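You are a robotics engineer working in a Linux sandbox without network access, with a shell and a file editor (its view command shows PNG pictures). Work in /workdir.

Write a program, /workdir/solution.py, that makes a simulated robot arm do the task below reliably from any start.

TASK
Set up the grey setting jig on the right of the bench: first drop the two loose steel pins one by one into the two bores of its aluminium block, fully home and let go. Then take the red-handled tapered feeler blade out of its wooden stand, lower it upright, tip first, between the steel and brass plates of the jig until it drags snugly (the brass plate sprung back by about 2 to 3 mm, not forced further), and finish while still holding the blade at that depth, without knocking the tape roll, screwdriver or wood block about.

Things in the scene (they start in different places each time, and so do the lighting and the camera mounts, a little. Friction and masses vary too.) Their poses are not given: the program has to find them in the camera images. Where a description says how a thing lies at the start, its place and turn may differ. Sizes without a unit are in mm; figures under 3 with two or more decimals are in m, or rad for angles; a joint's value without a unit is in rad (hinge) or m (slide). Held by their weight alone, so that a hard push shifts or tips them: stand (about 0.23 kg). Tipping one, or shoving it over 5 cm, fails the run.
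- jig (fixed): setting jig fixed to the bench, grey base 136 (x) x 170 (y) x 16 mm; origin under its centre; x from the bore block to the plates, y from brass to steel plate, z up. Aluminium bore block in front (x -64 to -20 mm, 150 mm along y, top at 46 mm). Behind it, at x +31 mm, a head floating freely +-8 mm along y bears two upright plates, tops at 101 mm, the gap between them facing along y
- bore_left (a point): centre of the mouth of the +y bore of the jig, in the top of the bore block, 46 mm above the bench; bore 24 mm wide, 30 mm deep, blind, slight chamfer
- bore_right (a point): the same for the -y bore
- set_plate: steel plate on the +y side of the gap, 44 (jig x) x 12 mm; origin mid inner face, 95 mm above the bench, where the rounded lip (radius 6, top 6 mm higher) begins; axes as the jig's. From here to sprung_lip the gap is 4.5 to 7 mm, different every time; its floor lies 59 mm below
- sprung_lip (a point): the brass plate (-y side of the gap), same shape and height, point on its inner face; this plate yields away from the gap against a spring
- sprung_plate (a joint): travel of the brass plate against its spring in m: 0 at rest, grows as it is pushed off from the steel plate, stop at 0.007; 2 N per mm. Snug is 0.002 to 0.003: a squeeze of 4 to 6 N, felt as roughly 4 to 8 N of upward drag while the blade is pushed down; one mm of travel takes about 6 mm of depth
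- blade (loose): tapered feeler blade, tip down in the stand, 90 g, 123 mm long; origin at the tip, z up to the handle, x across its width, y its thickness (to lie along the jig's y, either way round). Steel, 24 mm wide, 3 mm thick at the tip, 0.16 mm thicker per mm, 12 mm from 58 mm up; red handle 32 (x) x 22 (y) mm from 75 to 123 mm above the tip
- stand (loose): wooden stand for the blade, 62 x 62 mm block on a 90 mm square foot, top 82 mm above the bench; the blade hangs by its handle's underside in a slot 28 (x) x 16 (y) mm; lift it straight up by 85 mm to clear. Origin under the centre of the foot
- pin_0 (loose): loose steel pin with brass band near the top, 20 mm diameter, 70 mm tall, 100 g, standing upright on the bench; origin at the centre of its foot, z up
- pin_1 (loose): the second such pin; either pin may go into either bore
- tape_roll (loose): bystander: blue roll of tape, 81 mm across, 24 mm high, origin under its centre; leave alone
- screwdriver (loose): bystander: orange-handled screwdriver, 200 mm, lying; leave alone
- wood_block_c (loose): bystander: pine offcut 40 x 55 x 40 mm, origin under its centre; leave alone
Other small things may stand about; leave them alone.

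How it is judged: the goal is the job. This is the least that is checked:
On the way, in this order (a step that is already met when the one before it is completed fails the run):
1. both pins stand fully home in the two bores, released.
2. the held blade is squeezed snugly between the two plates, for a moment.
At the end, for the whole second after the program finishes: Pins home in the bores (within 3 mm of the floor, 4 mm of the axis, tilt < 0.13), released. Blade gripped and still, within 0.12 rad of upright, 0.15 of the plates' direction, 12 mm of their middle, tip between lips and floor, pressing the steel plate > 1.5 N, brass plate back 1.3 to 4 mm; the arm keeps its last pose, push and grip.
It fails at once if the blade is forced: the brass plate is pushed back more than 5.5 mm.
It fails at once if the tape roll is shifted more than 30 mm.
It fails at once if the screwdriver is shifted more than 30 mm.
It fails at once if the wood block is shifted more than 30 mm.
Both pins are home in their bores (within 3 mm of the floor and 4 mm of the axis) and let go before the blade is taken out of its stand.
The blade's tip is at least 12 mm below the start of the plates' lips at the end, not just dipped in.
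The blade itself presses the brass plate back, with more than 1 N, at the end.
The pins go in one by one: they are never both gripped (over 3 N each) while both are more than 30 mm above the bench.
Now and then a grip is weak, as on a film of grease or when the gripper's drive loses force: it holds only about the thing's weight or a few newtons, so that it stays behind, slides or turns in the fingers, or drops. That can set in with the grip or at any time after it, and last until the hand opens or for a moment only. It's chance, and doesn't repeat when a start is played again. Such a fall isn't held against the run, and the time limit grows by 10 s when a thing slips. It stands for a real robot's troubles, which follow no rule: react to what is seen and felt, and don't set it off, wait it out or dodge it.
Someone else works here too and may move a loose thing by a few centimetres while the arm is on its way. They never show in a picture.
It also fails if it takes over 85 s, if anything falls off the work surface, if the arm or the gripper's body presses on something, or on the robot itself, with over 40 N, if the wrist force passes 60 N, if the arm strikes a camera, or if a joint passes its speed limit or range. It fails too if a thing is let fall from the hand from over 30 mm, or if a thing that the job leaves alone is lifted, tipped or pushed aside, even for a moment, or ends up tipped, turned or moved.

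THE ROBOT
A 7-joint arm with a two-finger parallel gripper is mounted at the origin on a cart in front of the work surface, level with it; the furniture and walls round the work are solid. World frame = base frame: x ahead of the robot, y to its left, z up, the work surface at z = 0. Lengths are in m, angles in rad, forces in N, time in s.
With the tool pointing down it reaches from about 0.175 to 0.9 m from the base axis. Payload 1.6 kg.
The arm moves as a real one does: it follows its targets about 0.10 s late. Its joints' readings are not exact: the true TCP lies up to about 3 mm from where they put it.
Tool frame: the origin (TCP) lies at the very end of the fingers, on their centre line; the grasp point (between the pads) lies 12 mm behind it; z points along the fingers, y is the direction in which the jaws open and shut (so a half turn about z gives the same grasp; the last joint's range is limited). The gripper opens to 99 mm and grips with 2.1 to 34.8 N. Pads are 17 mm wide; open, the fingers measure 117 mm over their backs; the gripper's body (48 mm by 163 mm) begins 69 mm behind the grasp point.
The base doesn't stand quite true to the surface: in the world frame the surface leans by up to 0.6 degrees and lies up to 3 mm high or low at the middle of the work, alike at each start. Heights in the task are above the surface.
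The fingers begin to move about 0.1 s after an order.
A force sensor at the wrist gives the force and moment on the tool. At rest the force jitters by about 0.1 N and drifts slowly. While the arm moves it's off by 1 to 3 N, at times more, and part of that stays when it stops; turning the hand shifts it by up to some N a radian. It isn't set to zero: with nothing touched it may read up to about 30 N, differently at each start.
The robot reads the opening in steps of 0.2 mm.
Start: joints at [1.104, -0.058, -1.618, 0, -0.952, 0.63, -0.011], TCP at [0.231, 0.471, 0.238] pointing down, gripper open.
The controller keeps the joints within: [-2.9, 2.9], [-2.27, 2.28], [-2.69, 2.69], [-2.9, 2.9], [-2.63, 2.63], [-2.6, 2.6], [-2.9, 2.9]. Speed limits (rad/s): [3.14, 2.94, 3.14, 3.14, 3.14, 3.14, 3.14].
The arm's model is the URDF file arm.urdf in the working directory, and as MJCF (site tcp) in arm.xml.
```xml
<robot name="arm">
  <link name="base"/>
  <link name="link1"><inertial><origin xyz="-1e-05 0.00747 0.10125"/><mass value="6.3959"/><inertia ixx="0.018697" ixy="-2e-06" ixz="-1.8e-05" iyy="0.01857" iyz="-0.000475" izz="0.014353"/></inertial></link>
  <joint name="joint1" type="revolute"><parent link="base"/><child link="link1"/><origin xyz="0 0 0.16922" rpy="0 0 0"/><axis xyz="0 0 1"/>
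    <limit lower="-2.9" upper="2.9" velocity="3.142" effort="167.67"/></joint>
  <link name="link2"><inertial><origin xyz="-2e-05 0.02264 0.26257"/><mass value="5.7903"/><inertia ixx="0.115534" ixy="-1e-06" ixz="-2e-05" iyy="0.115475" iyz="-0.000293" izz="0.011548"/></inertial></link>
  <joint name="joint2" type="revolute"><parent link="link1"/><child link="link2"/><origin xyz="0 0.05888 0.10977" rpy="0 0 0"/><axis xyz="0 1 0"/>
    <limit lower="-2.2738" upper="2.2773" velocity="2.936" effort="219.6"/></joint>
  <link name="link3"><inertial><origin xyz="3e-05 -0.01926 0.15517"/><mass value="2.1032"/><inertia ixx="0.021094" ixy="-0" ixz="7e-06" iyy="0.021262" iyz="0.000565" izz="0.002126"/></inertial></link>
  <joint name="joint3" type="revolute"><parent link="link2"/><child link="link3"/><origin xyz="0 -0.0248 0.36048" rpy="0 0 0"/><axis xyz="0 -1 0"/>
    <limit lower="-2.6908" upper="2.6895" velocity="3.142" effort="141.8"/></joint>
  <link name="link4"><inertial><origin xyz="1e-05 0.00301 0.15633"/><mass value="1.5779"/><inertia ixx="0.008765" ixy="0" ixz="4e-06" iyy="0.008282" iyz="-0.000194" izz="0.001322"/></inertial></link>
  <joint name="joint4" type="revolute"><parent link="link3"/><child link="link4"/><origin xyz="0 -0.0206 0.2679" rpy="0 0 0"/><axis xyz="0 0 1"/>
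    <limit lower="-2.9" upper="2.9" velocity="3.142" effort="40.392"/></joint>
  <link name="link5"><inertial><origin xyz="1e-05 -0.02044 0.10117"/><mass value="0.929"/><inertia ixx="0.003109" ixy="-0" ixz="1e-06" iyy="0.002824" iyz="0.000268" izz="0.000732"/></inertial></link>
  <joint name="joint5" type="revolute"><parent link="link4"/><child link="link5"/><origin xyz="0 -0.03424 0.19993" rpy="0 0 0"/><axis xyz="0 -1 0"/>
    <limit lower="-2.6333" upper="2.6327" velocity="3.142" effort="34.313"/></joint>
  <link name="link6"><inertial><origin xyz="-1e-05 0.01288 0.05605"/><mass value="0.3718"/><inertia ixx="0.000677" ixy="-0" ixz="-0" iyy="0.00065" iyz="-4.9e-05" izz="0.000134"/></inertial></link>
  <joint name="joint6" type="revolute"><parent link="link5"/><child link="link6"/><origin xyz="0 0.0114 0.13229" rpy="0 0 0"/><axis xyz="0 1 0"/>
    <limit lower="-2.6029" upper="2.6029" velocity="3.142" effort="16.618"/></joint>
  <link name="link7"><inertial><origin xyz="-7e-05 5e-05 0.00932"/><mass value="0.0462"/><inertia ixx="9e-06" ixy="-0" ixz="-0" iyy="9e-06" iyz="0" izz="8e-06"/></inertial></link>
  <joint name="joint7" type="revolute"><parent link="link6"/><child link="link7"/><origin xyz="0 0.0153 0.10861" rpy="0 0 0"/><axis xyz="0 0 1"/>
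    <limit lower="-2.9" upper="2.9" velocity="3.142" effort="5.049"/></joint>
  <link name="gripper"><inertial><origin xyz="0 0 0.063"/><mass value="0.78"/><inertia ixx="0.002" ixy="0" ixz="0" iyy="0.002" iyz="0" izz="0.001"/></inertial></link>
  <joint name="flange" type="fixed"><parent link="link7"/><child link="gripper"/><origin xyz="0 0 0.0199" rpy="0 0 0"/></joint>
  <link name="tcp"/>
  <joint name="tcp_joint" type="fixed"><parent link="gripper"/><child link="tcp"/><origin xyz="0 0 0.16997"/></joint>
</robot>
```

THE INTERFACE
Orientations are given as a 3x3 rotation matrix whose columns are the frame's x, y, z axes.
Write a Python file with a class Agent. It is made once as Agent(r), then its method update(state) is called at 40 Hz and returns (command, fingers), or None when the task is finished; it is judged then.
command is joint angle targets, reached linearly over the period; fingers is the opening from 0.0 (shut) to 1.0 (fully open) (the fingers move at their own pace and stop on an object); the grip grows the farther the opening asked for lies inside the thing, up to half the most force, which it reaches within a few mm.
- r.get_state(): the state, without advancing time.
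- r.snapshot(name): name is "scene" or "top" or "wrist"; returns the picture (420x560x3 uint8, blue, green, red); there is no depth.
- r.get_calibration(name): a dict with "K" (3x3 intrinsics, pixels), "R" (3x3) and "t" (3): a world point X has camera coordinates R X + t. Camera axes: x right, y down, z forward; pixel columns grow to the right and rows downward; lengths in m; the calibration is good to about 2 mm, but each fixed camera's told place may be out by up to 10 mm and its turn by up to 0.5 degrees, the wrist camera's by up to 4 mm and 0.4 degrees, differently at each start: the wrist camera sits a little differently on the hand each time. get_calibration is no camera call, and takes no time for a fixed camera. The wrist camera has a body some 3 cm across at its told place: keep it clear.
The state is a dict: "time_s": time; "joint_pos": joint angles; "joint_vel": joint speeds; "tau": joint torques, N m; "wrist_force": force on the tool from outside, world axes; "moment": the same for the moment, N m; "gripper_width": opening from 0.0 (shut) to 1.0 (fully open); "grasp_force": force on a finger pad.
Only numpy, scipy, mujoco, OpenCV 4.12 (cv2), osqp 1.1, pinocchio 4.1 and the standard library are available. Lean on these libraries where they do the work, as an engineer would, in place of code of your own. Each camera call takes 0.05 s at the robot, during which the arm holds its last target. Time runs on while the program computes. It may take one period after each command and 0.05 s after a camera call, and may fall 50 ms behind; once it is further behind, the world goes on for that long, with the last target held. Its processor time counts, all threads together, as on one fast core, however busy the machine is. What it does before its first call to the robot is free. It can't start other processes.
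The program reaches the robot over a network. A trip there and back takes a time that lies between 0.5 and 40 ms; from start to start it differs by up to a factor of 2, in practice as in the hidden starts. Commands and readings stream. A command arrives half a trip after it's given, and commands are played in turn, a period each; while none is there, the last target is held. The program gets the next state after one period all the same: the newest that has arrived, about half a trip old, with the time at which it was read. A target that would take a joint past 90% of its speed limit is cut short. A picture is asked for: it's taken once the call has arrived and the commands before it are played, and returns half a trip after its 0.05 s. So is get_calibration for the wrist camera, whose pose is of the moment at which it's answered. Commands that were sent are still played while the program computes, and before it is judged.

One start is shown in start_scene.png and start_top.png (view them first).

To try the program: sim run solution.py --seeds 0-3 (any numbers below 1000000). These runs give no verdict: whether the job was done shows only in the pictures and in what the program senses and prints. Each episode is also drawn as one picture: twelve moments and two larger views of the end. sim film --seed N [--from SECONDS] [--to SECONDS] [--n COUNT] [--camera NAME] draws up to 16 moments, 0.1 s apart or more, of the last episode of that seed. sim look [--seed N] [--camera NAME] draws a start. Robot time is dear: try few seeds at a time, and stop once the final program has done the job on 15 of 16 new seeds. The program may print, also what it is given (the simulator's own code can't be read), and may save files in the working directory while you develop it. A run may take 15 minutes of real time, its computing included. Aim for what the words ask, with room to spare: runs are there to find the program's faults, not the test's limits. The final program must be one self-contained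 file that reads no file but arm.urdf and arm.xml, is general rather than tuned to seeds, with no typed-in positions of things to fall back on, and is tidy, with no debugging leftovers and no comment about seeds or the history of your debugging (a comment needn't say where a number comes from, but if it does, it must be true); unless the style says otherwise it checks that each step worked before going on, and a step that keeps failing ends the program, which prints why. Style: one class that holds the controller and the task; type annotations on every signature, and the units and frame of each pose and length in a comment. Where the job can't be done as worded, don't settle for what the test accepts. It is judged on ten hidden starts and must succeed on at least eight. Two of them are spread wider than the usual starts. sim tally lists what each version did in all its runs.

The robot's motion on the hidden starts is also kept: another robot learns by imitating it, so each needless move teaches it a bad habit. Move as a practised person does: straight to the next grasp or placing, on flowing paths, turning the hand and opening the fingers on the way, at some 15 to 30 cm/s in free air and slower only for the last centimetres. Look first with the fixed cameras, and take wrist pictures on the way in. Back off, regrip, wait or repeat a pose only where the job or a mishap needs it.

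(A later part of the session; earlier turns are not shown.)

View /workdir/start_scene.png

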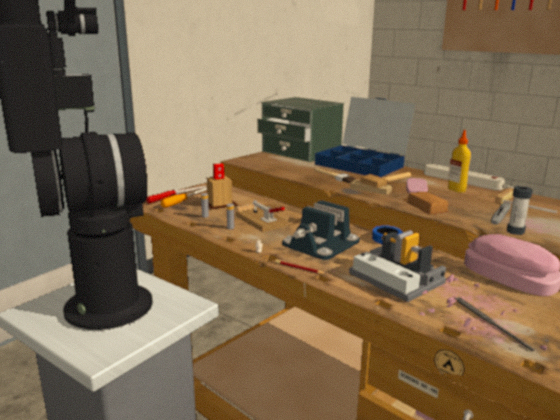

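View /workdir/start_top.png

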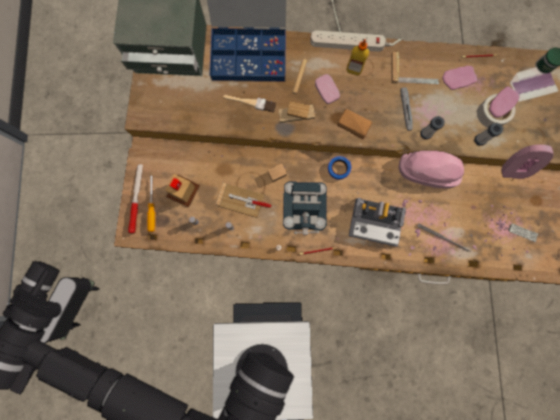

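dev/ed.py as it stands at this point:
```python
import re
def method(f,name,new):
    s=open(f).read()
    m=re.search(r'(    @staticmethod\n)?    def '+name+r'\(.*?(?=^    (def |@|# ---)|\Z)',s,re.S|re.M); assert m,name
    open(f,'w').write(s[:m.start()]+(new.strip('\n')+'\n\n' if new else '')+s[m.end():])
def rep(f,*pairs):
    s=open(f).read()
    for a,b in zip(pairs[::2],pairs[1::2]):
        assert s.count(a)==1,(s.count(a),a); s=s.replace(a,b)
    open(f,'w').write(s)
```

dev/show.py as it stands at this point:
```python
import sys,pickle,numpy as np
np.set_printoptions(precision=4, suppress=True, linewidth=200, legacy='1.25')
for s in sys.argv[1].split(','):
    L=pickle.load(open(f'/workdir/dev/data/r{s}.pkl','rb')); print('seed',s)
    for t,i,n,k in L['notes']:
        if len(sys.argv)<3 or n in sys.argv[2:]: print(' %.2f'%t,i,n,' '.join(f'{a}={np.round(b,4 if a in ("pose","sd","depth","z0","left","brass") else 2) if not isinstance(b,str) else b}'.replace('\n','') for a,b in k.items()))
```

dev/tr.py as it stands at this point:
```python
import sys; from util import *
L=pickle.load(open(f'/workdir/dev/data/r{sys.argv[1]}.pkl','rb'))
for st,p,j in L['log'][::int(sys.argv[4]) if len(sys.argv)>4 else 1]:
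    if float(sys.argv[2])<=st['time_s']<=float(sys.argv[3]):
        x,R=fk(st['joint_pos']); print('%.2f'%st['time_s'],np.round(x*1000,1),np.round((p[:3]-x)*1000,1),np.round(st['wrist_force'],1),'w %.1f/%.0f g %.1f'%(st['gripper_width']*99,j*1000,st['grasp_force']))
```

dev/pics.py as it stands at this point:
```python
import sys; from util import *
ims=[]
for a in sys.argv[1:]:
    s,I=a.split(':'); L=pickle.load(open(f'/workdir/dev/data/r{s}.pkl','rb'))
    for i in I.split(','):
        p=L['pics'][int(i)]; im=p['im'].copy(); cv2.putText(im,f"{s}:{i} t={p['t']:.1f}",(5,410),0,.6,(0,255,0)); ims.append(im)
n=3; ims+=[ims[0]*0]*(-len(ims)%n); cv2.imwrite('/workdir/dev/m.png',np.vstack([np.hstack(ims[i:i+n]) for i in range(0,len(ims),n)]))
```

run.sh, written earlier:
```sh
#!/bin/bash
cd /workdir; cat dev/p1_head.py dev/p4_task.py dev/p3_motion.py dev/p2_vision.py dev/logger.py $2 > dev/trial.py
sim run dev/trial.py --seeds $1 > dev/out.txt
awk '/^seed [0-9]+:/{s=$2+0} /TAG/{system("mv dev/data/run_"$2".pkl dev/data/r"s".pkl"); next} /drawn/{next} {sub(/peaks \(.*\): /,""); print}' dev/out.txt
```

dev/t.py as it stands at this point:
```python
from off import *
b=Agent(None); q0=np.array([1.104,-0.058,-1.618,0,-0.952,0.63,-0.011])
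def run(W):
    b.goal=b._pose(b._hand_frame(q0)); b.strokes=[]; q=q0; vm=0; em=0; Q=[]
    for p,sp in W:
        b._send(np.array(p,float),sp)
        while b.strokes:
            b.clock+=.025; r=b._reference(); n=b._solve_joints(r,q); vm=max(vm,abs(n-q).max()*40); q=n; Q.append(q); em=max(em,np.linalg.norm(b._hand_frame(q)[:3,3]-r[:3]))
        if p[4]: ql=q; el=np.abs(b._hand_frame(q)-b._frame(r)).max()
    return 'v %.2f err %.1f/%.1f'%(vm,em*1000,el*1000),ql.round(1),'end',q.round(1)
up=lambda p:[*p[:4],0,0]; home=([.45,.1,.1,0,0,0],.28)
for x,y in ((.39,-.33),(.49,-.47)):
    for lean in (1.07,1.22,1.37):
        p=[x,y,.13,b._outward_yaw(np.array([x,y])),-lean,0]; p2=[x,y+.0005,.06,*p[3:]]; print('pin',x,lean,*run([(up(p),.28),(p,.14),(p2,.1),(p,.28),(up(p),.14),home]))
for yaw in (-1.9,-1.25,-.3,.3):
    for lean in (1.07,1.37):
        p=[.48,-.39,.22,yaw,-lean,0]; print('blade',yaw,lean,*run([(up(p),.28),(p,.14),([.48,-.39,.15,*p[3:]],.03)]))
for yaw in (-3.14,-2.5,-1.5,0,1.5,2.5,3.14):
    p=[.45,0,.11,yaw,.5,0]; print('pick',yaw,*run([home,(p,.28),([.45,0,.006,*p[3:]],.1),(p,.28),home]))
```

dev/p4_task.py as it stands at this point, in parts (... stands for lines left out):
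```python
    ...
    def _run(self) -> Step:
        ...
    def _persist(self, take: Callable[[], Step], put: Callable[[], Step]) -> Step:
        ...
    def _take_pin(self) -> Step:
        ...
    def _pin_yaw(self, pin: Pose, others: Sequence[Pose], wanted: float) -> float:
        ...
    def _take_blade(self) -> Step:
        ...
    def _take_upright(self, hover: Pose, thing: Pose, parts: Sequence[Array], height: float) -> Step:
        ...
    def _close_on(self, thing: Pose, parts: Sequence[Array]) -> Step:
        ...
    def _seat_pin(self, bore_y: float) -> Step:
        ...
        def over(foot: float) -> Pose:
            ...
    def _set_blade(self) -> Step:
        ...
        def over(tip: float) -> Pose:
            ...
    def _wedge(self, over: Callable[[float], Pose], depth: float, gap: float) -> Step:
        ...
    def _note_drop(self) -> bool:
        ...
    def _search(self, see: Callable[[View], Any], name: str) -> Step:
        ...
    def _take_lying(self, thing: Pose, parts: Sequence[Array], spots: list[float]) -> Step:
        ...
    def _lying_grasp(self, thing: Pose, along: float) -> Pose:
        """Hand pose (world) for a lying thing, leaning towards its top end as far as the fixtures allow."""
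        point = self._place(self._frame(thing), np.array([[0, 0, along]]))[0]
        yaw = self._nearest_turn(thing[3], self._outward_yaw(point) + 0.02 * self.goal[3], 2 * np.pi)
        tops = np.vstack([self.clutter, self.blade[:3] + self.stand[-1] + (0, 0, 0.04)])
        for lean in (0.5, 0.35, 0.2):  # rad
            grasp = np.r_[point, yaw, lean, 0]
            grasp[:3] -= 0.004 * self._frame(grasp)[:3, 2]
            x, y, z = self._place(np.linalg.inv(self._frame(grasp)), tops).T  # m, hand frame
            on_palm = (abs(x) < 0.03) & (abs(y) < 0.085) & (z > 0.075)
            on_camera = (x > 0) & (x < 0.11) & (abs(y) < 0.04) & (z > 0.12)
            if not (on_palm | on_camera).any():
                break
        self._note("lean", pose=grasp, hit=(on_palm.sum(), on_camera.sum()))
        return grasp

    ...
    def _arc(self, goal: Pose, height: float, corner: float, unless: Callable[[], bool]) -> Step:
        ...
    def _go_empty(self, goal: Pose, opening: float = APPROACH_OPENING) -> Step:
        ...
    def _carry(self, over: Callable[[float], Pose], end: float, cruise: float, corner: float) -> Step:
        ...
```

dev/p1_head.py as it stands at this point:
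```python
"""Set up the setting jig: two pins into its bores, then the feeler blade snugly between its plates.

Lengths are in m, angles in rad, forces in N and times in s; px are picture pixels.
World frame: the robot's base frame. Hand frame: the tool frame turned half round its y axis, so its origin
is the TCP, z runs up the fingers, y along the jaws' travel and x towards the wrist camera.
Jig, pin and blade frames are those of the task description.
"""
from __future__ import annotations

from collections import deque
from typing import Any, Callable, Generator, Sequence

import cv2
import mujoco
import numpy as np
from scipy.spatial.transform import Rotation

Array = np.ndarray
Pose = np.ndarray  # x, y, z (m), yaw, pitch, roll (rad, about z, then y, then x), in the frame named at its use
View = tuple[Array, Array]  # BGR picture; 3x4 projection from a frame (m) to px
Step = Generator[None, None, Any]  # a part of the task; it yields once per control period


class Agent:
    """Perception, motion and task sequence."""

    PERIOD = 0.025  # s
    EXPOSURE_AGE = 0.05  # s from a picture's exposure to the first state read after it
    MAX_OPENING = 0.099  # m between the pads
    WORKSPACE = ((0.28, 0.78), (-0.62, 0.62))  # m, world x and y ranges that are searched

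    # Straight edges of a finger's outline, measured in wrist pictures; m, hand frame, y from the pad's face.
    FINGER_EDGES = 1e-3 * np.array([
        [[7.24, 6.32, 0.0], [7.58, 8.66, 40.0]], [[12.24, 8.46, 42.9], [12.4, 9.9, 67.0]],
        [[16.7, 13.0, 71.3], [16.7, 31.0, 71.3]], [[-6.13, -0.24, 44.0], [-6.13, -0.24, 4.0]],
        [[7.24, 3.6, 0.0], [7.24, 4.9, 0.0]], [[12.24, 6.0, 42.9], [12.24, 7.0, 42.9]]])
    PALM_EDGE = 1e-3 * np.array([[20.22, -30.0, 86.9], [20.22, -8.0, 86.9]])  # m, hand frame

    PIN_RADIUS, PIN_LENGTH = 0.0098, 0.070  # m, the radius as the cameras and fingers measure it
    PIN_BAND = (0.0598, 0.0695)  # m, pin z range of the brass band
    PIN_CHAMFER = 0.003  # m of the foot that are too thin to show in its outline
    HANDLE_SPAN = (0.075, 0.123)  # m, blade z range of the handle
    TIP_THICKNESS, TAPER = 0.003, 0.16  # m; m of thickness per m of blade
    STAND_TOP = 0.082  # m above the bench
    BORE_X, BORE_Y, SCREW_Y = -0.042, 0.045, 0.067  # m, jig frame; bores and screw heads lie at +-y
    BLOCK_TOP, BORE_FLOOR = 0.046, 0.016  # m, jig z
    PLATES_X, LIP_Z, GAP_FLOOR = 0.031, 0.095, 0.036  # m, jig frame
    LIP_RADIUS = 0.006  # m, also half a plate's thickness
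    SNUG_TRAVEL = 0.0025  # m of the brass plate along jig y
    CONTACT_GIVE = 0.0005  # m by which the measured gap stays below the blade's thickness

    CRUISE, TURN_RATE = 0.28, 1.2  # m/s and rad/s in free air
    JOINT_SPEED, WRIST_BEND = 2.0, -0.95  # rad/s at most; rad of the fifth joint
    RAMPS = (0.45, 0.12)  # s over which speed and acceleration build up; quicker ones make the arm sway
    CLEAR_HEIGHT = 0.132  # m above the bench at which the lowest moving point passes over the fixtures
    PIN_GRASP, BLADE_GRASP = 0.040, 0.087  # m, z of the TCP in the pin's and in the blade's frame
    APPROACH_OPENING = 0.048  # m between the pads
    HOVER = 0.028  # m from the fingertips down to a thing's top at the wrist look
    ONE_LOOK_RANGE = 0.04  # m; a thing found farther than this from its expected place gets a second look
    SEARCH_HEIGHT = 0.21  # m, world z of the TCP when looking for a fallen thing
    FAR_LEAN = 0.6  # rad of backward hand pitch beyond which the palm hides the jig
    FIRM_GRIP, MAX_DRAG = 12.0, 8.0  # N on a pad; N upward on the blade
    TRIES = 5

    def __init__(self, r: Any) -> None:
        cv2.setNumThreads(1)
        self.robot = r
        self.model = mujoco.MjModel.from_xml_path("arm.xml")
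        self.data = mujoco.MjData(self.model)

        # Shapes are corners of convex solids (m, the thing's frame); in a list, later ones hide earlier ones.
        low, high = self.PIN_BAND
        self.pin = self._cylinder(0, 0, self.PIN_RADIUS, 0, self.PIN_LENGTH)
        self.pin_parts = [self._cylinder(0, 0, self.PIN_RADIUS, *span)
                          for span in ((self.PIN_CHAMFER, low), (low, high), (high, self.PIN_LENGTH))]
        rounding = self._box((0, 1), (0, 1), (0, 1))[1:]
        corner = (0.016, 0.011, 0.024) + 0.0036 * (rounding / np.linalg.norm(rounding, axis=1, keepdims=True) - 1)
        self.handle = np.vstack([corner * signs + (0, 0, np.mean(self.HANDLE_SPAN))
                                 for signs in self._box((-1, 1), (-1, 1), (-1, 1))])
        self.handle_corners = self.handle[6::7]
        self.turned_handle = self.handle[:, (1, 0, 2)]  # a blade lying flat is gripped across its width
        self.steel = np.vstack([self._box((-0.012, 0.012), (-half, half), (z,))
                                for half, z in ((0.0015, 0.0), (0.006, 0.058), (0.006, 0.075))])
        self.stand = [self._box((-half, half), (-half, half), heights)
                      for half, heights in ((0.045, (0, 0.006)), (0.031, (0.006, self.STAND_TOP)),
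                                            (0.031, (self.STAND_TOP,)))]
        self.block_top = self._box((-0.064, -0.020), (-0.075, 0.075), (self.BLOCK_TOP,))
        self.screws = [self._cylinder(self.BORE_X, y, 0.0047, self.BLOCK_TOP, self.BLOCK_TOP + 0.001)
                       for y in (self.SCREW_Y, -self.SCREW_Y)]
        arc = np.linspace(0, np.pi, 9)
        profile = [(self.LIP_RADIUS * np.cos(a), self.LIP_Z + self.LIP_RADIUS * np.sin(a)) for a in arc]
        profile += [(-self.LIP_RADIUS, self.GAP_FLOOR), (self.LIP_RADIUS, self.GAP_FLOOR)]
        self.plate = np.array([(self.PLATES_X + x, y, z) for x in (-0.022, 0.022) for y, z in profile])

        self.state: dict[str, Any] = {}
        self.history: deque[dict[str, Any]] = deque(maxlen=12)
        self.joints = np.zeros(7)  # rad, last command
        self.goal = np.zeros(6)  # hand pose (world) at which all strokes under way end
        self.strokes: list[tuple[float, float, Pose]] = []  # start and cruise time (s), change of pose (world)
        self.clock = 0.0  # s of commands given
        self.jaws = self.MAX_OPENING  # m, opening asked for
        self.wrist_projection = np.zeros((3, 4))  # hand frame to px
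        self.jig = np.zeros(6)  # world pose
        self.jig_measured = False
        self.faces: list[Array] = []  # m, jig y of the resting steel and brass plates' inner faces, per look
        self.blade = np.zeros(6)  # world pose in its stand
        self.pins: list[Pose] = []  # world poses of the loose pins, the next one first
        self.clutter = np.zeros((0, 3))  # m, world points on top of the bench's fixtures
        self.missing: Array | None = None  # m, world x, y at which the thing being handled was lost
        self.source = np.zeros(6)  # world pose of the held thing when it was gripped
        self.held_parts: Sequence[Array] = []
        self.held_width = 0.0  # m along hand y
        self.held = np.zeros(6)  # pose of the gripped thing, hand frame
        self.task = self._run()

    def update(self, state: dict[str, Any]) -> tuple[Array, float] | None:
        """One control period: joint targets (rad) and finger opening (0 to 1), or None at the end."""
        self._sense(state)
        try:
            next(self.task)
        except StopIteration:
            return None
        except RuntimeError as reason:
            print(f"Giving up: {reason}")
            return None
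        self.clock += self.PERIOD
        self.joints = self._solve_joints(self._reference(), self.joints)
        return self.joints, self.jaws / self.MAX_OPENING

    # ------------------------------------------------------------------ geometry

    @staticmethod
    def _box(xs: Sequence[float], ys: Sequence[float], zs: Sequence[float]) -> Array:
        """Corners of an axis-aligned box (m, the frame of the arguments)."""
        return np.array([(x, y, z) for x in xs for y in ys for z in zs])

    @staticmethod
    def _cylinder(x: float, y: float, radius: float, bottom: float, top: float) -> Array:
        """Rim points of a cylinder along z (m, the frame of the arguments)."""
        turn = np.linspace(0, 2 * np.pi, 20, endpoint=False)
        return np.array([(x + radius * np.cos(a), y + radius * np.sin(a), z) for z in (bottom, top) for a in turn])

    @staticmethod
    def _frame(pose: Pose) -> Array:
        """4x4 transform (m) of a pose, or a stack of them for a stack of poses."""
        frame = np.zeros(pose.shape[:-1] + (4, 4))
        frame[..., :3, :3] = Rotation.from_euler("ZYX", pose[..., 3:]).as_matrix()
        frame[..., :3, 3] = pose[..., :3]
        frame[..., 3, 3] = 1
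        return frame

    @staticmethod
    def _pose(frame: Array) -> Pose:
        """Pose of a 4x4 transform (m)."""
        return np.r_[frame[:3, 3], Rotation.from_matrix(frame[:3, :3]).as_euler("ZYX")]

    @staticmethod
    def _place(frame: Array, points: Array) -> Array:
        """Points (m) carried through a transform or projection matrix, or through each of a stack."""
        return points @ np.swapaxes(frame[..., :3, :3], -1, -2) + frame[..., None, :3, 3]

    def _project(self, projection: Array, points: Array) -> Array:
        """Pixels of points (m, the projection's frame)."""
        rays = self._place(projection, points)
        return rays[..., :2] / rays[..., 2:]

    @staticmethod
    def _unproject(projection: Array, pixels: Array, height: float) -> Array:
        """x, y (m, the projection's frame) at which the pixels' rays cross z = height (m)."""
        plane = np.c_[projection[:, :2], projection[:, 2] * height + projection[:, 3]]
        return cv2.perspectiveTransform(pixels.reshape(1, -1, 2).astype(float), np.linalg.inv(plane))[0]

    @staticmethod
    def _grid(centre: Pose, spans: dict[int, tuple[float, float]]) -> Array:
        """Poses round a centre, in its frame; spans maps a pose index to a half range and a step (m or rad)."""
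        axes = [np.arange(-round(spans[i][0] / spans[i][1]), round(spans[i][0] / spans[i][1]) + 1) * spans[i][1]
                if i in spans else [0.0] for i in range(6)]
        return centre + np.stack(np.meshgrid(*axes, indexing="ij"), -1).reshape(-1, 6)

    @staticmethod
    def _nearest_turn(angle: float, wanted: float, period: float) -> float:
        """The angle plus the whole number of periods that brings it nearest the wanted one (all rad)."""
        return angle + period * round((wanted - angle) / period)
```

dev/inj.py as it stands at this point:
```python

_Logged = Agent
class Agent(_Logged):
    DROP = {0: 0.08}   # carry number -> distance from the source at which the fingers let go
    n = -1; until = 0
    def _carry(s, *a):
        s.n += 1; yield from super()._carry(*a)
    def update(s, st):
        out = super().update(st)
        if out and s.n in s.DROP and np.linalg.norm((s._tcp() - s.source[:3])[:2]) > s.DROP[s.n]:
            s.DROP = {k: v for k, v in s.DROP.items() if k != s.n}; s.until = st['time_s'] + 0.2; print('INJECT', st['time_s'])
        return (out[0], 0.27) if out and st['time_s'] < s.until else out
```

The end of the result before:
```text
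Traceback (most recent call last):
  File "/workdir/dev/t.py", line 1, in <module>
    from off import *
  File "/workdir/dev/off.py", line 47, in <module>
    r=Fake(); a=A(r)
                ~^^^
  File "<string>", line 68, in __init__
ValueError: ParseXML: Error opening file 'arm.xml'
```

```bash
cd /workdir; python3 dev/t.py
```

```text
pin 0.39 1.07 v 0.93 err 0.0/0.0 [-0.7 -0.7 -2.6  0.  -0.9 -0.8 -0. ] end [ 0.2 -0.1 -1.9  0.  -1.   0.4  0.2]
pin 0.39 1.22 v 1.29 err 0.0/0.0 [-0.7 -0.6 -2.6  0.  -1.  -1.1 -0. ] end [ 0.2 -0.1 -1.9  0.  -1.   0.4  0.2]
pin 0.39 1.37 v 1.48 err 0.0/0.0 [-0.7 -0.4 -2.6  0.  -1.  -1.4 -0. ] end [ 0.2 -0.1 -1.9 -0.  -1.   0.3  0.2]
pin 0.49 1.07 v 0.80 err 0.0/0.0 [-0.8 -0.  -2.1  0.  -0.8 -0.9 -0. ] end [ 0.2 -0.1 -1.9 -0.  -1.1  0.2  0.2]
pin 0.49 1.22 v 0.80 err 0.0/0.0 [-0.8  0.  -2.2  0.  -0.8 -1.1 -0. ] end [ 0.2 -0.1 -1.9 -0.  -1.1  0.2  0.2]
pin 0.49 1.37 v 0.80 err 0.0/0.0 [-0.8  0.1 -2.2  0.  -0.8 -1.3 -0. ] end [ 0.2 -0.1 -1.9 -0.  -1.1  0.2  0.2]
blade -1.9 1.07 v 0.79 err 0.0/0.0 [-0.1  0.4 -1.7 -1.  -0.9  0.6  2.1] end [-0.1  0.4 -1.7 -1.  -0.9  0.6  2.1]
blade -1.9 1.37 v 0.79 err 0.0/0.0 [-0.   0.5 -1.7 -1.2 -0.9  0.7  2.3] end [-0.   0.5 -1.7 -1.2 -0.9  0.7  2.3]
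blade -1.25 1.07 v 1.09 err 0.0/0.0 [-0.1 -0.  -2.3 -1.4 -0.9  0.   2. ] end [-0.1 -0.  -2.3 -1.4 -0.9  0.   2. ]
blade -1.25 1.37 v 1.11 err 0.0/0.0 [-0.1  0.1 -2.4 -1.8 -0.9  0.3  2.5] end [-0.1  0.1 -2.4 -1.8 -0.9  0.3  2.5]
blade -0.3 1.07 v 1.30 err 0.0/0.0 [-1.2 -0.2 -2.4  1.5 -0.9 -0.1 -2. ] end [-1.2 -0.2 -2.4  1.5 -0.9 -0.1 -2. ]
blade -0.3 1.37 v 1.38 err 0.0/0.0 [-1.3 -0.  -2.5  1.9 -0.9  0.2 -2.5] end [-1.3 -0.  -2.5  1.9 -0.9  0.2 -2.5]
blade 0.3 1.07 v 0.79 err 0.0/0.0 [-1.3  0.2 -1.9  1.1 -0.9  0.4 -2.1] end [-1.3  0.2 -1.9  1.1 -0.9  0.4 -2.1]
blade 0.3 1.37 v 0.79 err 0.0/0.0 [-1.4  0.4 -2.   1.3 -0.9  0.6 -2.3] end [-1.4  0.4 -2.   1.3 -0.9  0.6 -2.3]
pick -3.14 v 2.00 err 22.1/17.8 [-0.1  0.2 -2.   0.2 -2.6 -2.1  2.8] end [ 0.2  0.1 -1.7 -0.  -1.5 -0.1  0.2]
pick -2.5 v 0.90 err 0.0/0.0 [-0.4 -0.4 -2.3  0.5 -1.   0.1  1.9] end [ 0.2 -0.1 -1.9 -0.  -0.9  0.4  0.2]
pick -1.5 v 0.73 err 0.0/0.0 [-0.4 -0.  -1.9  0.4 -1.   0.5  1. ] end [ 0.2 -0.1 -1.9 -0.  -0.9  0.4  0.2]
pick 0 v 0.89 err 0.0/0.0 [-0.   0.3 -1.6 -0.  -1.   0.8 -0. ] end [ 0.2 -0.1 -1.9  0.  -0.9  0.4  0.2]
pick 1.5 v 1.12 err 0.0/0.0 [ 0.4  0.  -1.9 -0.4 -1.   0.5 -1. ] end [ 0.2 -0.1 -1.9  0.  -0.9  0.4  0.2]
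pick 2.5 v 1.16 err 0.0/0.0 [ 0.4 -0.4 -2.3 -0.5 -1.   0.1 -1.9] end [ 0.2 -0.1 -1.9  0.  -0.9  0.4  0.2]
pick 3.14 v 2.00 err 317.8/41.7 [ 0.1  0.3 -2.3 -1.7 -2.6 -2.5 -1.3] end [ 0.   0.3 -2.3 -2.8 -2.1 -2.6  2.8]
```

```bash
cd /workdir; python3 - <<'E'
s=open('dev/t.py').read(); s=s[:s.index('for x,y in')]+'''
for x in (.42,.6):
 for yaw in (2.7,2.85,2.95):
  for lean in (.2,.35,.5):
    p=[x,0,.11,yaw,lean,0]; print('pick',x,yaw,lean,*run([home,(p,.28),([x,0,.006,*p[3:]],.1),(p,.28),([.43,-.4,.16,-.76,0,0],.28)]))
'''; open('dev/t.py','w').write(s)
E
python3 dev/t.py
```

```text
pick 0.42 2.7 0.2 v 1.38 err 0.0/0.0 [ 0.1 -0.4 -2.2 -0.1 -1.   0.2 -2.6] end [-0.8  0.2 -1.6  0.  -0.9  0.6  0. ]
pick 0.42 2.7 0.35 v 1.35 err 0.0/0.0 [ 0.2 -0.5 -2.3 -0.2 -1.   0.1 -2.4] end [-0.8  0.1 -1.6  0.  -0.9  0.6  0. ]
pick 0.42 2.7 0.5 v 1.21 err 0.0/0.0 [ 0.3 -0.6 -2.4 -0.4 -1.   0.  -2.2] end [-0.8  0.1 -1.6  0.  -0.9  0.6  0. ]
pick 0.42 2.85 0.2 v 1.44 err 0.0/0.0 [ 0.1 -0.4 -2.2 -0.1 -1.   0.2 -2.8] end [-0.8  0.2 -1.6  0.  -0.9  0.6  0. ]
pick 0.42 2.85 0.35 v 1.50 err 0.0/0.0 [ 0.1 -0.6 -2.3 -0.2 -1.   0.1 -2.7] end [-0.8  0.1 -1.6  0.  -0.9  0.6  0. ]
pick 0.42 2.85 0.5 v 1.45 err 0.0/0.0 [ 0.2 -0.7 -2.4 -0.3 -1.1 -0.1 -2.5] end [-0.8  0.1 -1.6  0.  -0.9  0.6  0. ]
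pick 0.42 2.95 0.2 v 1.99 err 10.0/12.7 [ 0.1  0.2 -1.8 -0.1 -2.4 -1.4 -2.8] end [-0.8  0.3 -1.4 -0.  -1.3  0.2  0. ]
pick 0.42 2.95 0.35 v 1.61 err 0.1/0.0 [ 0.1 -0.6 -2.3 -0.1 -1.   0.  -2.8] end [-0.8  0.1 -1.6  0.  -0.9  0.6  0. ]
pick 0.42 2.95 0.5 v 1.66 err 0.0/0.0 [ 0.2 -0.7 -2.4 -0.2 -1.1 -0.1 -2.7] end [-0.8  0.1 -1.6  0.  -0.9  0.6  0. ]
pick 0.6 2.7 0.2 v 1.35 err 0.0/0.0 [ 0.1  0.1 -1.7 -0.1 -0.9  0.2 -2.6] end [-0.8  0.2 -1.5 -0.  -1.   0.5  0. ]
pick 0.6 2.7 0.35 v 1.33 err 0.0/0.0 [ 0.1  0.  -1.8 -0.2 -0.9  0.1 -2.5] end [-0.8  0.2 -1.5  0.  -1.   0.5  0. ]
pick 0.6 2.7 0.5 v 1.21 err 0.0/0.0 [ 0.2 -0.  -1.9 -0.4 -0.9 -0.1 -2.3] end [-0.8  0.2 -1.5 -0.  -1.   0.5  0. ]
pick 0.6 2.85 0.2 v 1.39 err 0.0/0.0 [ 0.   0.1 -1.7 -0.1 -0.9  0.2 -2.8] end [-0.8  0.2 -1.5 -0.  -1.   0.5  0. ]
pick 0.6 2.85 0.35 v 1.45 err 0.0/0.0 [ 0.1  0.  -1.8 -0.2 -0.9  0.  -2.7] end [-0.8  0.2 -1.5  0.  -1.   0.5  0. ]
pick 0.6 2.85 0.5 v 1.42 err 0.0/0.0 [ 0.1 -0.1 -2.  -0.3 -0.9 -0.1 -2.6] end [-0.8  0.2 -1.5 -0.  -1.   0.5  0. ]
pick 0.6 2.95 0.2 v 1.42 err 12.8/31.2 [ 0.1  0.2 -1.6 -0.1 -1.2 -0.  -2.8] end [-0.8  0.2 -1.5 -0.  -1.   0.4  0. ]
pick 0.6 2.95 0.35 v 1.53 err 2.0/3.6 [ 0.1  0.  -1.8 -0.1 -1.1 -0.1 -2.8] end [-0.8  0.2 -1.5 -0.  -1.   0.4  0. ]
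pick 0.6 2.95 0.5 v 1.59 err 0.0/0.0 [ 0.1 -0.1 -2.  -0.2 -0.9 -0.2 -2.8] end [-0.8  0.2 -1.5 -0.  -1.   0.5  0. ]
```

```bash
cd /workdir/dev; python3 - <<'E'
from ed import *
rep('p4_task.py',"        yaw = self._nearest_turn(thing[3], self._outward_yaw(point) + 0.02 * self.goal[3], 2 * np.pi)\n",'''        outward = self._outward_yaw(point)
        yaw = self._nearest_turn(thing[3], outward + 0.02 * self.goal[3], 2 * np.pi)
        yaw = np.clip(yaw, outward - self.MAX_TWIST, outward + self.MAX_TWIST)  # the jaws straighten out the rest
''')
rep('p1_head.py',"    FAR_LEAN =","    MAX_TWIST = 2.82  # rad of hand yaw that the last joint allows either side of straight out\n    FAR_LEAN =")
E
sed 's/DROP = {0: 0.08}/DROP = {0: 0.08, 3: 0.2}/' inj.py > inj2.py; ./run.sh 12-14 dev/inj2.py; python3 show.py 12,13,14 lying lean home wedge | cut -c1-150
```

```text
seed 12: stopped at 85.00 s: out of time (85.0 s, 1.02 s of it while the program computed)
  {'wrist_N': 33.03, 'joint_speed': 0.41}
  printed:
    INJECT 4.7
    5.1 s: the pin slipped out of the fingers
    20.8 s: the pin is not home in its bore
    38.2 s: the pin is not home in its bore
    INJECT 49.875
    50.3 s: the pin slipped out of the fingers
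    76.2 s: no pin stands where one was expected
seed 13: ran (73.54 s, 0.47 s of it while the program computed)
  {'wrist_N': 9.55, 'joint_speed': 0.43}; upsets: ['pin_0 was moved 32 mm at 1.5 s']
  printed:
    INJECT 4.9083
    5.3 s: the pin slipped out of the fingers
    12.2 s: the pin slipped out of the fingers
    INJECT 40.3333
    40.8 s: the pin slipped out of the fingers
    Done: blade 43 mm deep, brass plate back 2.4 mm
seed 14: ran (83.53 s, 0.62 s of it while the program computed)
  {'wrist_N': 15.61, 'joint_speed': 0.38}
  printed:
    INJECT 4.7167
    5.1 s: the pin slipped out of the fingers
    20.8 s: the pin is not home in its bore
    INJECT 45.825
    46.2 s: the pin slipped out of the fingers
    52.7 s: the pin slipped out of the fingers
    Done: blade 30 mm deep, brass plate back 2.6 mm
3 run
seed 12
 6.13 5 lying merit=0.28 pose=[ 0.4379 -0.0381  0.0099 -1.5516  1.5708  0.    ]
 6.13 5 lean pose=[ 0.4387 -0.0833  0.006  -1.5516  0.2     0.    ] hit=[29  0]
 8.03 6 lying merit=0.42 pose=[ 0.4388 -0.039   0.0095 -1.5561  1.5708  0.    ]
 8.03 6 lean pose=[ 0.4392 -0.0642  0.0055 -1.5561  0.2     0.    ] hit=[19  0]
seed 13
 6.38 5 lying merit=0.2 pose=[ 0.4504 -0.0297  0.0097  4.0608  1.5708 -0.    ]
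 6.38 5 lean pose=[ 0.423  -0.0656  0.0057 -2.2224  0.2     0.    ] hit=[15  0]
 8.82 6 lying merit=0.39 pose=[ 0.4509 -0.0284  0.0107  4.0564  1.5708 -0.    ]
 8.82 6 lean pose=[ 0.4355 -0.0484  0.0068 -2.2268  0.2     0.    ] hit=[20  0]
 14.51 8 lying merit=0.17 pose=[ 0.4502 -0.0289  0.0099  4.0533  1.5708 -0.    ]
 14.51 8 lean pose=[ 0.4226 -0.0647  0.006  -2.2298  0.2     0.    ] hit=[14  0]
 16.98 9 lying merit=0.38 pose=[ 0.4505 -0.0284  0.0112  4.0549  1.5708 -0.    ]
 16.98 9 lean pose=[ 0.4351 -0.0484  0.0072 -2.2283  0.2     0.    ] hit=[19  0]
 31.62 15 home support=0.94 d=[-0.72 -0.78]
 41.85 18 lying merit=0.25 pose=[ 0.4202 -0.2287  0.0078  4.6106  1.5708  0.    ]
 41.85 18 lean pose=[ 0.4156 -0.2737  0.0039 -1.6725  0.2     0.    ] hit=[16  3]
 43.83 19 lying merit=0.46 pose=[ 0.4197 -0.2304  0.0092  4.6125  1.5708  0.    ]
 43.83 19 lean pose=[ 0.4152 -0.2754  0.0053 -1.6707  0.2     0.    ] hit=[16  0]
 58.02 25 home support=0.68 d=[-6.13  2.9 ]
 58.77 26 home support=0.94 d=[-4.7   2.13]
 71.97 30 wedge by_depth=2.48 seen=2.38 drag=3.55
seed 14
 6.22 5 lying merit=0.23 pose=[ 0.4398 -0.0439  0.0098 -1.4459  1.5708 -0.    ]
 6.22 5 lean pose=[ 0.4454 -0.0887  0.0059 -1.4459  0.2     0.    ] hit=[50  0]
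 8.04 6 lying merit=0.3 pose=[ 0.4401 -0.044   0.01   -1.4509  1.5708 -0.    ]
 8.04 6 lean pose=[ 0.4431 -0.069   0.006  -1.4509  0.2     0.    ] hit=[36  0]
 18.66 10 home support=0.25 d=[ 3.77 -4.07]
 19.40 11 home support=0.24 d=[-2.34 -1.19]
 20.14 12 home support=0.29 d=[ 2.55 -5.02]
 24.76 13 lying merit=0.34 pose=[ 0.3526 -0.3572  0.0088 -0.9068  1.5708  0.    ]
 24.76 13 lean pose=[ 0.3804 -0.3928  0.0049 -0.9068  0.2     0.    ] hit=[42  0]
 26.16 14 lying merit=0.36 pose=[ 0.3518 -0.356   0.0073 -0.9085  1.5708  0.    ]
 26.16 14 lean pose=[ 0.3673 -0.3759  0.0034 -0.9085  0.2     0.    ] hit=[37  1]
 37.59 19 home support=0.8 d=[ 1.4  -0.55]
 47.34 22 lying merit=0.15 pose=[ 0.4242 -0.2153  0.0084 -1.5345  1.5708  0.    ]
 47.34 22 lean pose=[ 0.4259 -0.2605  0.0045 -1.5345  0.2     0.    ] hit=[17  2]
 49.23 23 lying merit=0.37 pose=[ 0.4244 -0.2144  0.0082 -1.5397  1.5708  0.    ]
 49.23 23 lean pose=[ 0.4262 -0.2726  0.0042 -1.5397  0.2     0.    ] hit=[26  4]
 54.48 25 lying merit=0.41 pose=[ 0.4259 -0.2146  0.0078 -1.5326  1.5708  0.    ]
 54.48 25 lean pose=[ 0.4276 -0.2598  0.0038 -1.5326  0.2     0.    ] hit=[17  4]
 56.37 26 lying merit=0.38 pose=[ 0.426  -0.2144  0.0082 -1.5284  1.5708  0.    ]
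 56.37 26 lean pose=[ 0.4284 -0.2726  0.0043 -1.5284  0.2     0.    ] hit=[27  4]
 68.64 31 home support=0.72 d=[-4.91  1.68]
 81.11 35 wedge by_depth=2.35 seen=1.9 drag=2.71
 81.95 36 wedge by_depth=2.82 seen=2.44 drag=3.04
```

```bash
cd /workdir/dev; python3 show.py 13,14 held jig | cut -c1-140; python3 tr.py 14 17 18.8 3; python3 tr.py 13 11.5 12.4 2; python3 pics.py 14:7,9,10,18,19,24 13:7,14,25
```

View /workdir/dev/m.png

```text
seed 13
 3.66 4 held support=1.0 pose=[ 0.0002 -0.     -0.04    0.     -0.0018  0.    ] d=[ 0.2  -0.01 -0.14  0.   -2.03  0.  ]
 11.85 7 held support=0.99 pose=[-0.0239 -0.0004 -0.0018 -0.      1.3673  0.    ] d=[ 1.63 -0.43 -0.61 -0.   -3.45  0.  ]
 20.01 10 held support=0.87 pose=[-0.024  -0.0003 -0.0018 -0.      1.369   0.    ] d=[ 1.54 -0.32 -0.65 -0.   -1.84  0.  ]
 22.59 11 held support=0.77 pose=[-0.0242 -0.0003 -0.0025 -0.      1.3659  0.    ] d=[-0.18  0.06 -0.69  0.   -3.04 -0.  ]
 22.59 11 jig support=0.92 pose=[ 0.4431 -0.4111 -0.0035 -0.146   0.     -0.    ] d=[-5.35 -6.01 -3.49  1.35  0.    0.  ]
 25.71 12 held support=0.9 pose=[-0.0241 -0.0003 -0.0027 -0.      1.3615  0.    ] d=[ 0.05 -0.01 -0.21 -0.   -4.48  0.  ]
 28.07 13 held support=0.89 pose=[-0.0241 -0.0003 -0.0033 -0.      1.3545  0.    ] d=[ 0.06  0.02 -0.66 -0.   -6.94  0.  ]
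 29.96 14 held support=0.87 pose=[-0.0241 -0.0002 -0.0041 -0.      1.3498  0.    ] d=[-0.04  0.01 -0.73 -0.   -4.7   0.  ]
 38.66 17 held support=0.98 pose=[-0.0007 -0.0001 -0.0407  0.      0.0044  0.    ] d=[-0.12 -0.12 -0.41  0.    3.17  0.  ]
 46.75 20 held support=0.95 pose=[-0.0439 -0.0001 -0.0067  0.      1.3572 -0.    ] d=[  1.08  -0.11  -1.74   0.   -13.36  -0.  ]
 48.74 21 held support=0.87 pose=[-0.0442 -0.0001 -0.0075  0.      1.3523 -0.    ] d=[-0.28  0.06 -0.72  0.   -4.85 -0.  ]
 48.74 21 jig support=0.88 pose=[ 0.4433 -0.4113 -0.0027 -0.1431  0.     -0.    ] d=[ 0.15 -0.23  0.79  2.88  0.   -0.  ]
 51.91 22 held support=0.72 pose=[-0.0438 -0.0001 -0.0071  0.      1.3516 -0.    ] d=[ 0.35 -0.04  0.36 -0.   -0.7   0.  ]
 53.80 23 held support=0.85 pose=[-0.0437 -0.0002 -0.0071  0.      1.3508 -0.    ] d=[ 0.06 -0.07 -0.03 -0.   -0.83  0.  ]
 55.69 24 held support=0.82 pose=[-0.0436 -0.0002 -0.0069  0.      1.3495 -0.    ] d=[ 0.18  0.01  0.23  0.   -1.23 -0.  ]
 65.59 28 held support=1.0 pose=[ 0.0005  0.0001 -0.0864 -0.     -0.0027 -0.    ] d=[ 0.57  0.08  0.67 -0.   -2.81 -0.  ]
 69.38 29 held support=0.89 pose=[ 0.0004  0.0002 -0.0868  0.     -0.0029 -0.    ] d=[-0.15  0.12 -0.33  0.   -0.19 -0.  ]
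 69.38 29 jig support=0.8 pose=[ 0.4438 -0.4117 -0.003  -0.1413  0.     -0.    ] d=[ 0.58 -0.4  -0.32  1.82  0.   -0.  ]
 71.97 30 held support=1.0 pose=[ 0.0008  0.0001 -0.0865  0.     -0.005  -0.    ] d=[ 0.46 -0.05  0.29  0.   -2.03  0.  ]
seed 14
 3.47 4 held support=0.98 pose=[ 0.0005 -0.0002 -0.0395 -0.      0.001   0.    ] d=[ 0.53 -0.17  0.36 -0.    0.49  0.  ]
 10.98 7 held support=0.84 pose=[-0.0245 -0.0002 -0.0015 -0.      1.3677  0.    ] d=[ 0.9  -0.22 -0.51 -0.   -2.91  0.  ]
 13.45 8 held support=0.79 pose=[-0.0246 -0.0001 -0.0021  0.      1.3674 -0.    ] d=[-0.11  0.07 -0.61  0.   -0.29 -0.  ]
 13.45 8 jig support=0.89 pose=[ 0.4772 -0.39   -0.0018  0.213  -0.     -0.    ] d=[  2.35 -12.22  -1.76  -8.7   -0.    -0.  ]
 16.57 9 held support=0.91 pose=[-0.0243 -0.0002 -0.0022 -0.      1.3586  0.    ] d=[ 0.3  -0.1  -0.03 -0.   -8.81  0.  ]
 29.24 15 held support=0.96 pose=[-0.0248 -0.0002 -0.0024 -0.      1.3538  0.    ] d=[  0.61  -0.19  -1.04  -0.   -16.83   0.  ]
 30.78 16 held support=0.77 pose=[-0.025  -0.0002 -0.0027  0.      1.3556 -0.    ] d=[-0.17  0.   -0.36  0.    1.87 -0.  ]
 30.78 16 jig support=0.95 pose=[ 0.4767 -0.3901 -0.003   0.2123  0.     -0.    ] d=[-0.48 -0.08 -1.25 -0.77  0.    0.  ]
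 33.98 17 held support=0.87 pose=[-0.0248 -0.0003 -0.0031  0.      1.3464 -0.    ] d=[ 0.18 -0.07 -0.32  0.   -9.28 -0.  ]
 35.92 18 held support=0.84 pose=[-0.0247 -0.0002 -0.0033  0.      1.3418 -0.    ] d=[ 0.11  0.05 -0.23  0.   -4.61 -0.  ]
 44.15 21 held support=0.94 pose=[-0.0001 -0.0002 -0.04   -0.      0.0053  0.    ] d=[ 0.43 -0.16  0.27 -0.    4.21  0.  ]
 52.16 24 held support=0.96 pose=[-0.0564 -0.0002 -0.0082  0.      1.3659 -0.    ] d=[ 1.22 -0.21 -0.68  0.   -4.43 -0.  ]
 59.29 27 held support=0.93 pose=[-0.0563 -0.0002 -0.0083  0.      1.3643 -0.    ] d=[ 1.22 -0.25 -0.8   0.   -6.17 -0.  ]
 61.26 28 held support=0.95 pose=[-0.0563 -0.0005 -0.0091  0.      1.3538 -0.    ] d=[  0.01  -0.24  -0.76   0.   -10.49  -0.  ]
 61.26 28 jig support=0.96 pose=[ 0.4767 -0.3894 -0.0034  0.2149  0.     -0.    ] d=[-0.04  0.76 -0.39  2.65  0.   -0.  ]
 64.43 29 held support=0.84 pose=[-0.0558 -0.0003 -0.0088  0.      1.3516 -0.    ] d=[ 0.48  0.17  0.33  0.   -2.26 -0.  ]
 66.30 30 held support=0.84 pose=[-0.0555 -0.0003 -0.0085  0.      1.3486 -0.    ] d=[ 0.31  0.06  0.25  0.   -2.92 -0.  ]
 75.40 33 held support=0.97 pose=[ 0.0009 -0.     -0.0861  0.     -0.0031  0.    ] d=[ 0.96 -0.01  0.84  0.   -3.27  0.  ]
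 79.04 34 held support=0.84 pose=[ 0.0006  0.     -0.0868  0.     -0.0024 -0.    ] d=[-0.34  0.04 -0.73 -0.    0.72 -0.  ]
 79.04 34 jig support=0.84 pose=[ 0.4782 -0.3906 -0.0019  0.2147  0.     -0.    ] d=[ 1.52 -1.19  1.51 -0.25  0.   -0.  ]
 81.11 35 held support=0.8 pose=[ 0.0008  0.0002 -0.0857  0.     -0.0116 -0.    ] d=[ 0.26  0.15  1.05  0.   -9.2  -0.  ]
 81.95 36 held support=0.97 pose=[ 0.0011  0.0002 -0.0856  0.     -0.0131 -0.    ] d=[ 0.23  0.02  0.1   0.   -1.51 -0.  ]
17.04 [ 447.8 -444.8   91. ] [ 0.1 -0.1 -5.9] [ 4.8  3.4 -2.5] w 19.0/8 g 17.4
17.12 [ 447.7 -444.7   86.8] [ 0.3 -0.2 -4.1] [ 5.2  3.4 -2.5] w 19.0/8 g 17.4
17.19 [ 447.7 -444.7   83.4] [ 0.3 -0.2 -1.5] [ 5.5  3.5 -2.9] w 19.0/8 g 17.4
17.27 [ 447.6 -444.6   81. ] [ 0.4 -0.3  0.1] [ 5.2  3.7 -2.7] w 19.0/8 g 17.4
17.34 [ 447.7 -444.7   80.6] [ 0.3 -0.2 -0.5] [ 5.3  3.6 -2.9] w 19.0/8 g 17.4
17.42 [ 448. -445.   81.] [-0.   0.1 -2.3] [ 5.5  3.7 -2.3] w 19.0/8 g 17.4
17.49 [ 448.2 -445.2   80.8] [-0.2  0.3 -3.7] [ 5.4  3.3 -2.4] w 19.0/8 g 17.4
17.57 [ 448.2 -445.2   79.5] [-0.3  0.3 -4.3] [ 5.6  3.1 -2.4] w 19.0/8 g 17.4
17.64 [ 448.1 -445.1   77.3] [-0.2  0.2 -4. ] [ 5.5  3.  -2.7] w 19.0/8 g 17.4
17.72 [ 448. -445.   75.] [-0.   0.1 -3.5] [ 5.5  3.7 -2.5] w 19.0/8 g 17.4
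17.79 [ 447.9 -444.9   72.7] [ 0.1 -0.  -3.1] [ 5.2  3.8 -2.9] w 19.0/8 g 17.4
17.87 [ 447.9 -444.9   70.7] [ 0.1 -0.  -3. ] [ 4.9  3.3 -2.5] w 19.0/8 g 17.4
17.94 [ 447.9 -444.9   68.9] [ 0.1  0.  -3.1] [ 5.5  3.4 -2.6] w 19.0/8 g 17.4
18.02 [ 448.  -444.9   67.2] [ 0.   0.  -3.3] [5.1 3.8 0.1] w 19.0/8 g 17.4
18.09 [ 448.5 -445.6   67.1] [-0.6  0.7 -5. ] [5.3 3.8 1.8] w 19.0/8 g 17.4
18.17 [ 449.2 -446.2   67. ] [-1.3  1.4 -6.5] [4.7 4.2 5.2] w 19.0/8 g 17.4
18.24 [ 449.9 -446.9   67. ] [-1.9  2.  -7.8] [4.4 4.3 7.7] w 19.0/8 g 17.4
18.32 [ 450.4 -447.5   66.9] [-2.5  2.6 -8.7] [ 3.9  4.7 10.3] w 19.0/8 g 17.4
18.39 [ 450.9 -447.9   66.9] [-2.9  3.1 -9.4] [ 3.8  4.9 12. ] w 19.0/8 g 17.4
18.47 [ 451.2 -448.3   66.9] [-3.3  3.4 -9.8] [ 3.9  4.9 13.2] w 19.0/48 g 17.4
18.54 [ 451.4 -448.5   66.7] [-3.5  3.6 -9.7] [ 5.   2.7 10.1] w 19.4/48 g 4.6
18.68 [ 447.7 -444.7   56.4] [ 0.3 -0.2  0.8] [ 5.6  3.6 -1.5] w 43.7/48 g 0.0
18.76 [ 447.4 -444.4   55.8] [ 0.5 -0.5  2.9] [ 5.7  3.5 -1.6] w 47.1/48 g 0.0
11.51 [435.4 -48.3  10.1] [ 0.1 -0.  -2.1] [ 4.5 13.5  4.5] w 31.6/32 g 0.0
11.56 [435.4 -48.3   9.1] [ 0.1 -0.  -1.6] [ 4.7 13.4  4.8] w 31.6/8 g 0.0
11.61 [435.5 -48.4   8.3] [ 0.  -0.  -1.2] [ 4.8 13.2  4.3] w 31.6/8 g 0.0
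11.66 [435.6 -48.5   7.7] [-0.1  0.1 -0.8] [ 4.8 13.2  4.3] w 31.6/8 g 0.0
11.71 [435.7 -48.5   7.2] [-0.2  0.1 -0.4] [ 4.6 13.1  4.4] w 28.5/8 g 0.0
11.76 [435.5 -48.4   6.8] [-0.   0.1  0. ] [ 3.4 13.5  7.5] w 19.0/8 g 14.7
11.88 [435.5 -48.4   6.8] [-0.   0.   0.1] [ 4.3 13.   6.8] w 18.9/8 g 17.4
11.93 [435.5 -48.4   6.8] [-0.   0.   0.8] [ 4.3 12.7  6.8] w 18.9/8 g 17.4
11.97 [435.6 -48.4   6.9] [-0.1  0.   2.8] [ 4.8 12.9  7.2] w 19.0/8 g 11.0
12.03 [435.5 -48.3   7.2] [-0.  -0.1  6.1] [ 5.  13.1  5.9] w 19.0/8 g 7.4
12.07 [435.3 -48.1   8.1] [ 0.2 -0.3 10.4] [ 4.7 13.   6.1] w 18.7/8 g 7.1
12.12 [435.1 -47.8  10.3] [ 0.4 -0.6 14.8] [ 5.2 13.4  9.2] w 17.0/8 g 7.3
12.18 [435.  -47.7  14.3] [ 0.5 -0.7 18.9] [ 5.5 13.8  4.5] w 11.8/48 g 0.1
12.22 [434.4 -47.8  19.8] [ 1.1 -0.6 22.6] [ 4.8 13.5  4.3] w 9.0/48 g 0.0
12.28 [434.1 -47.8  27. ] [ 1.4 -0.5 25.3] [ 4.3 13.2  3.9] w 8.5/48 g 0.0
12.32 [434.3 -48.   35.8] [ 1.2 -0.4 26.5] [ 4.3 13.7  4.5] w 15.6/48 g 0.0
12.38 [434.8 -48.3  46. ] [ 0.7 -0.1 26.1] [ 4.2 12.6  4. ] w 26.8/48 g 0.0
```

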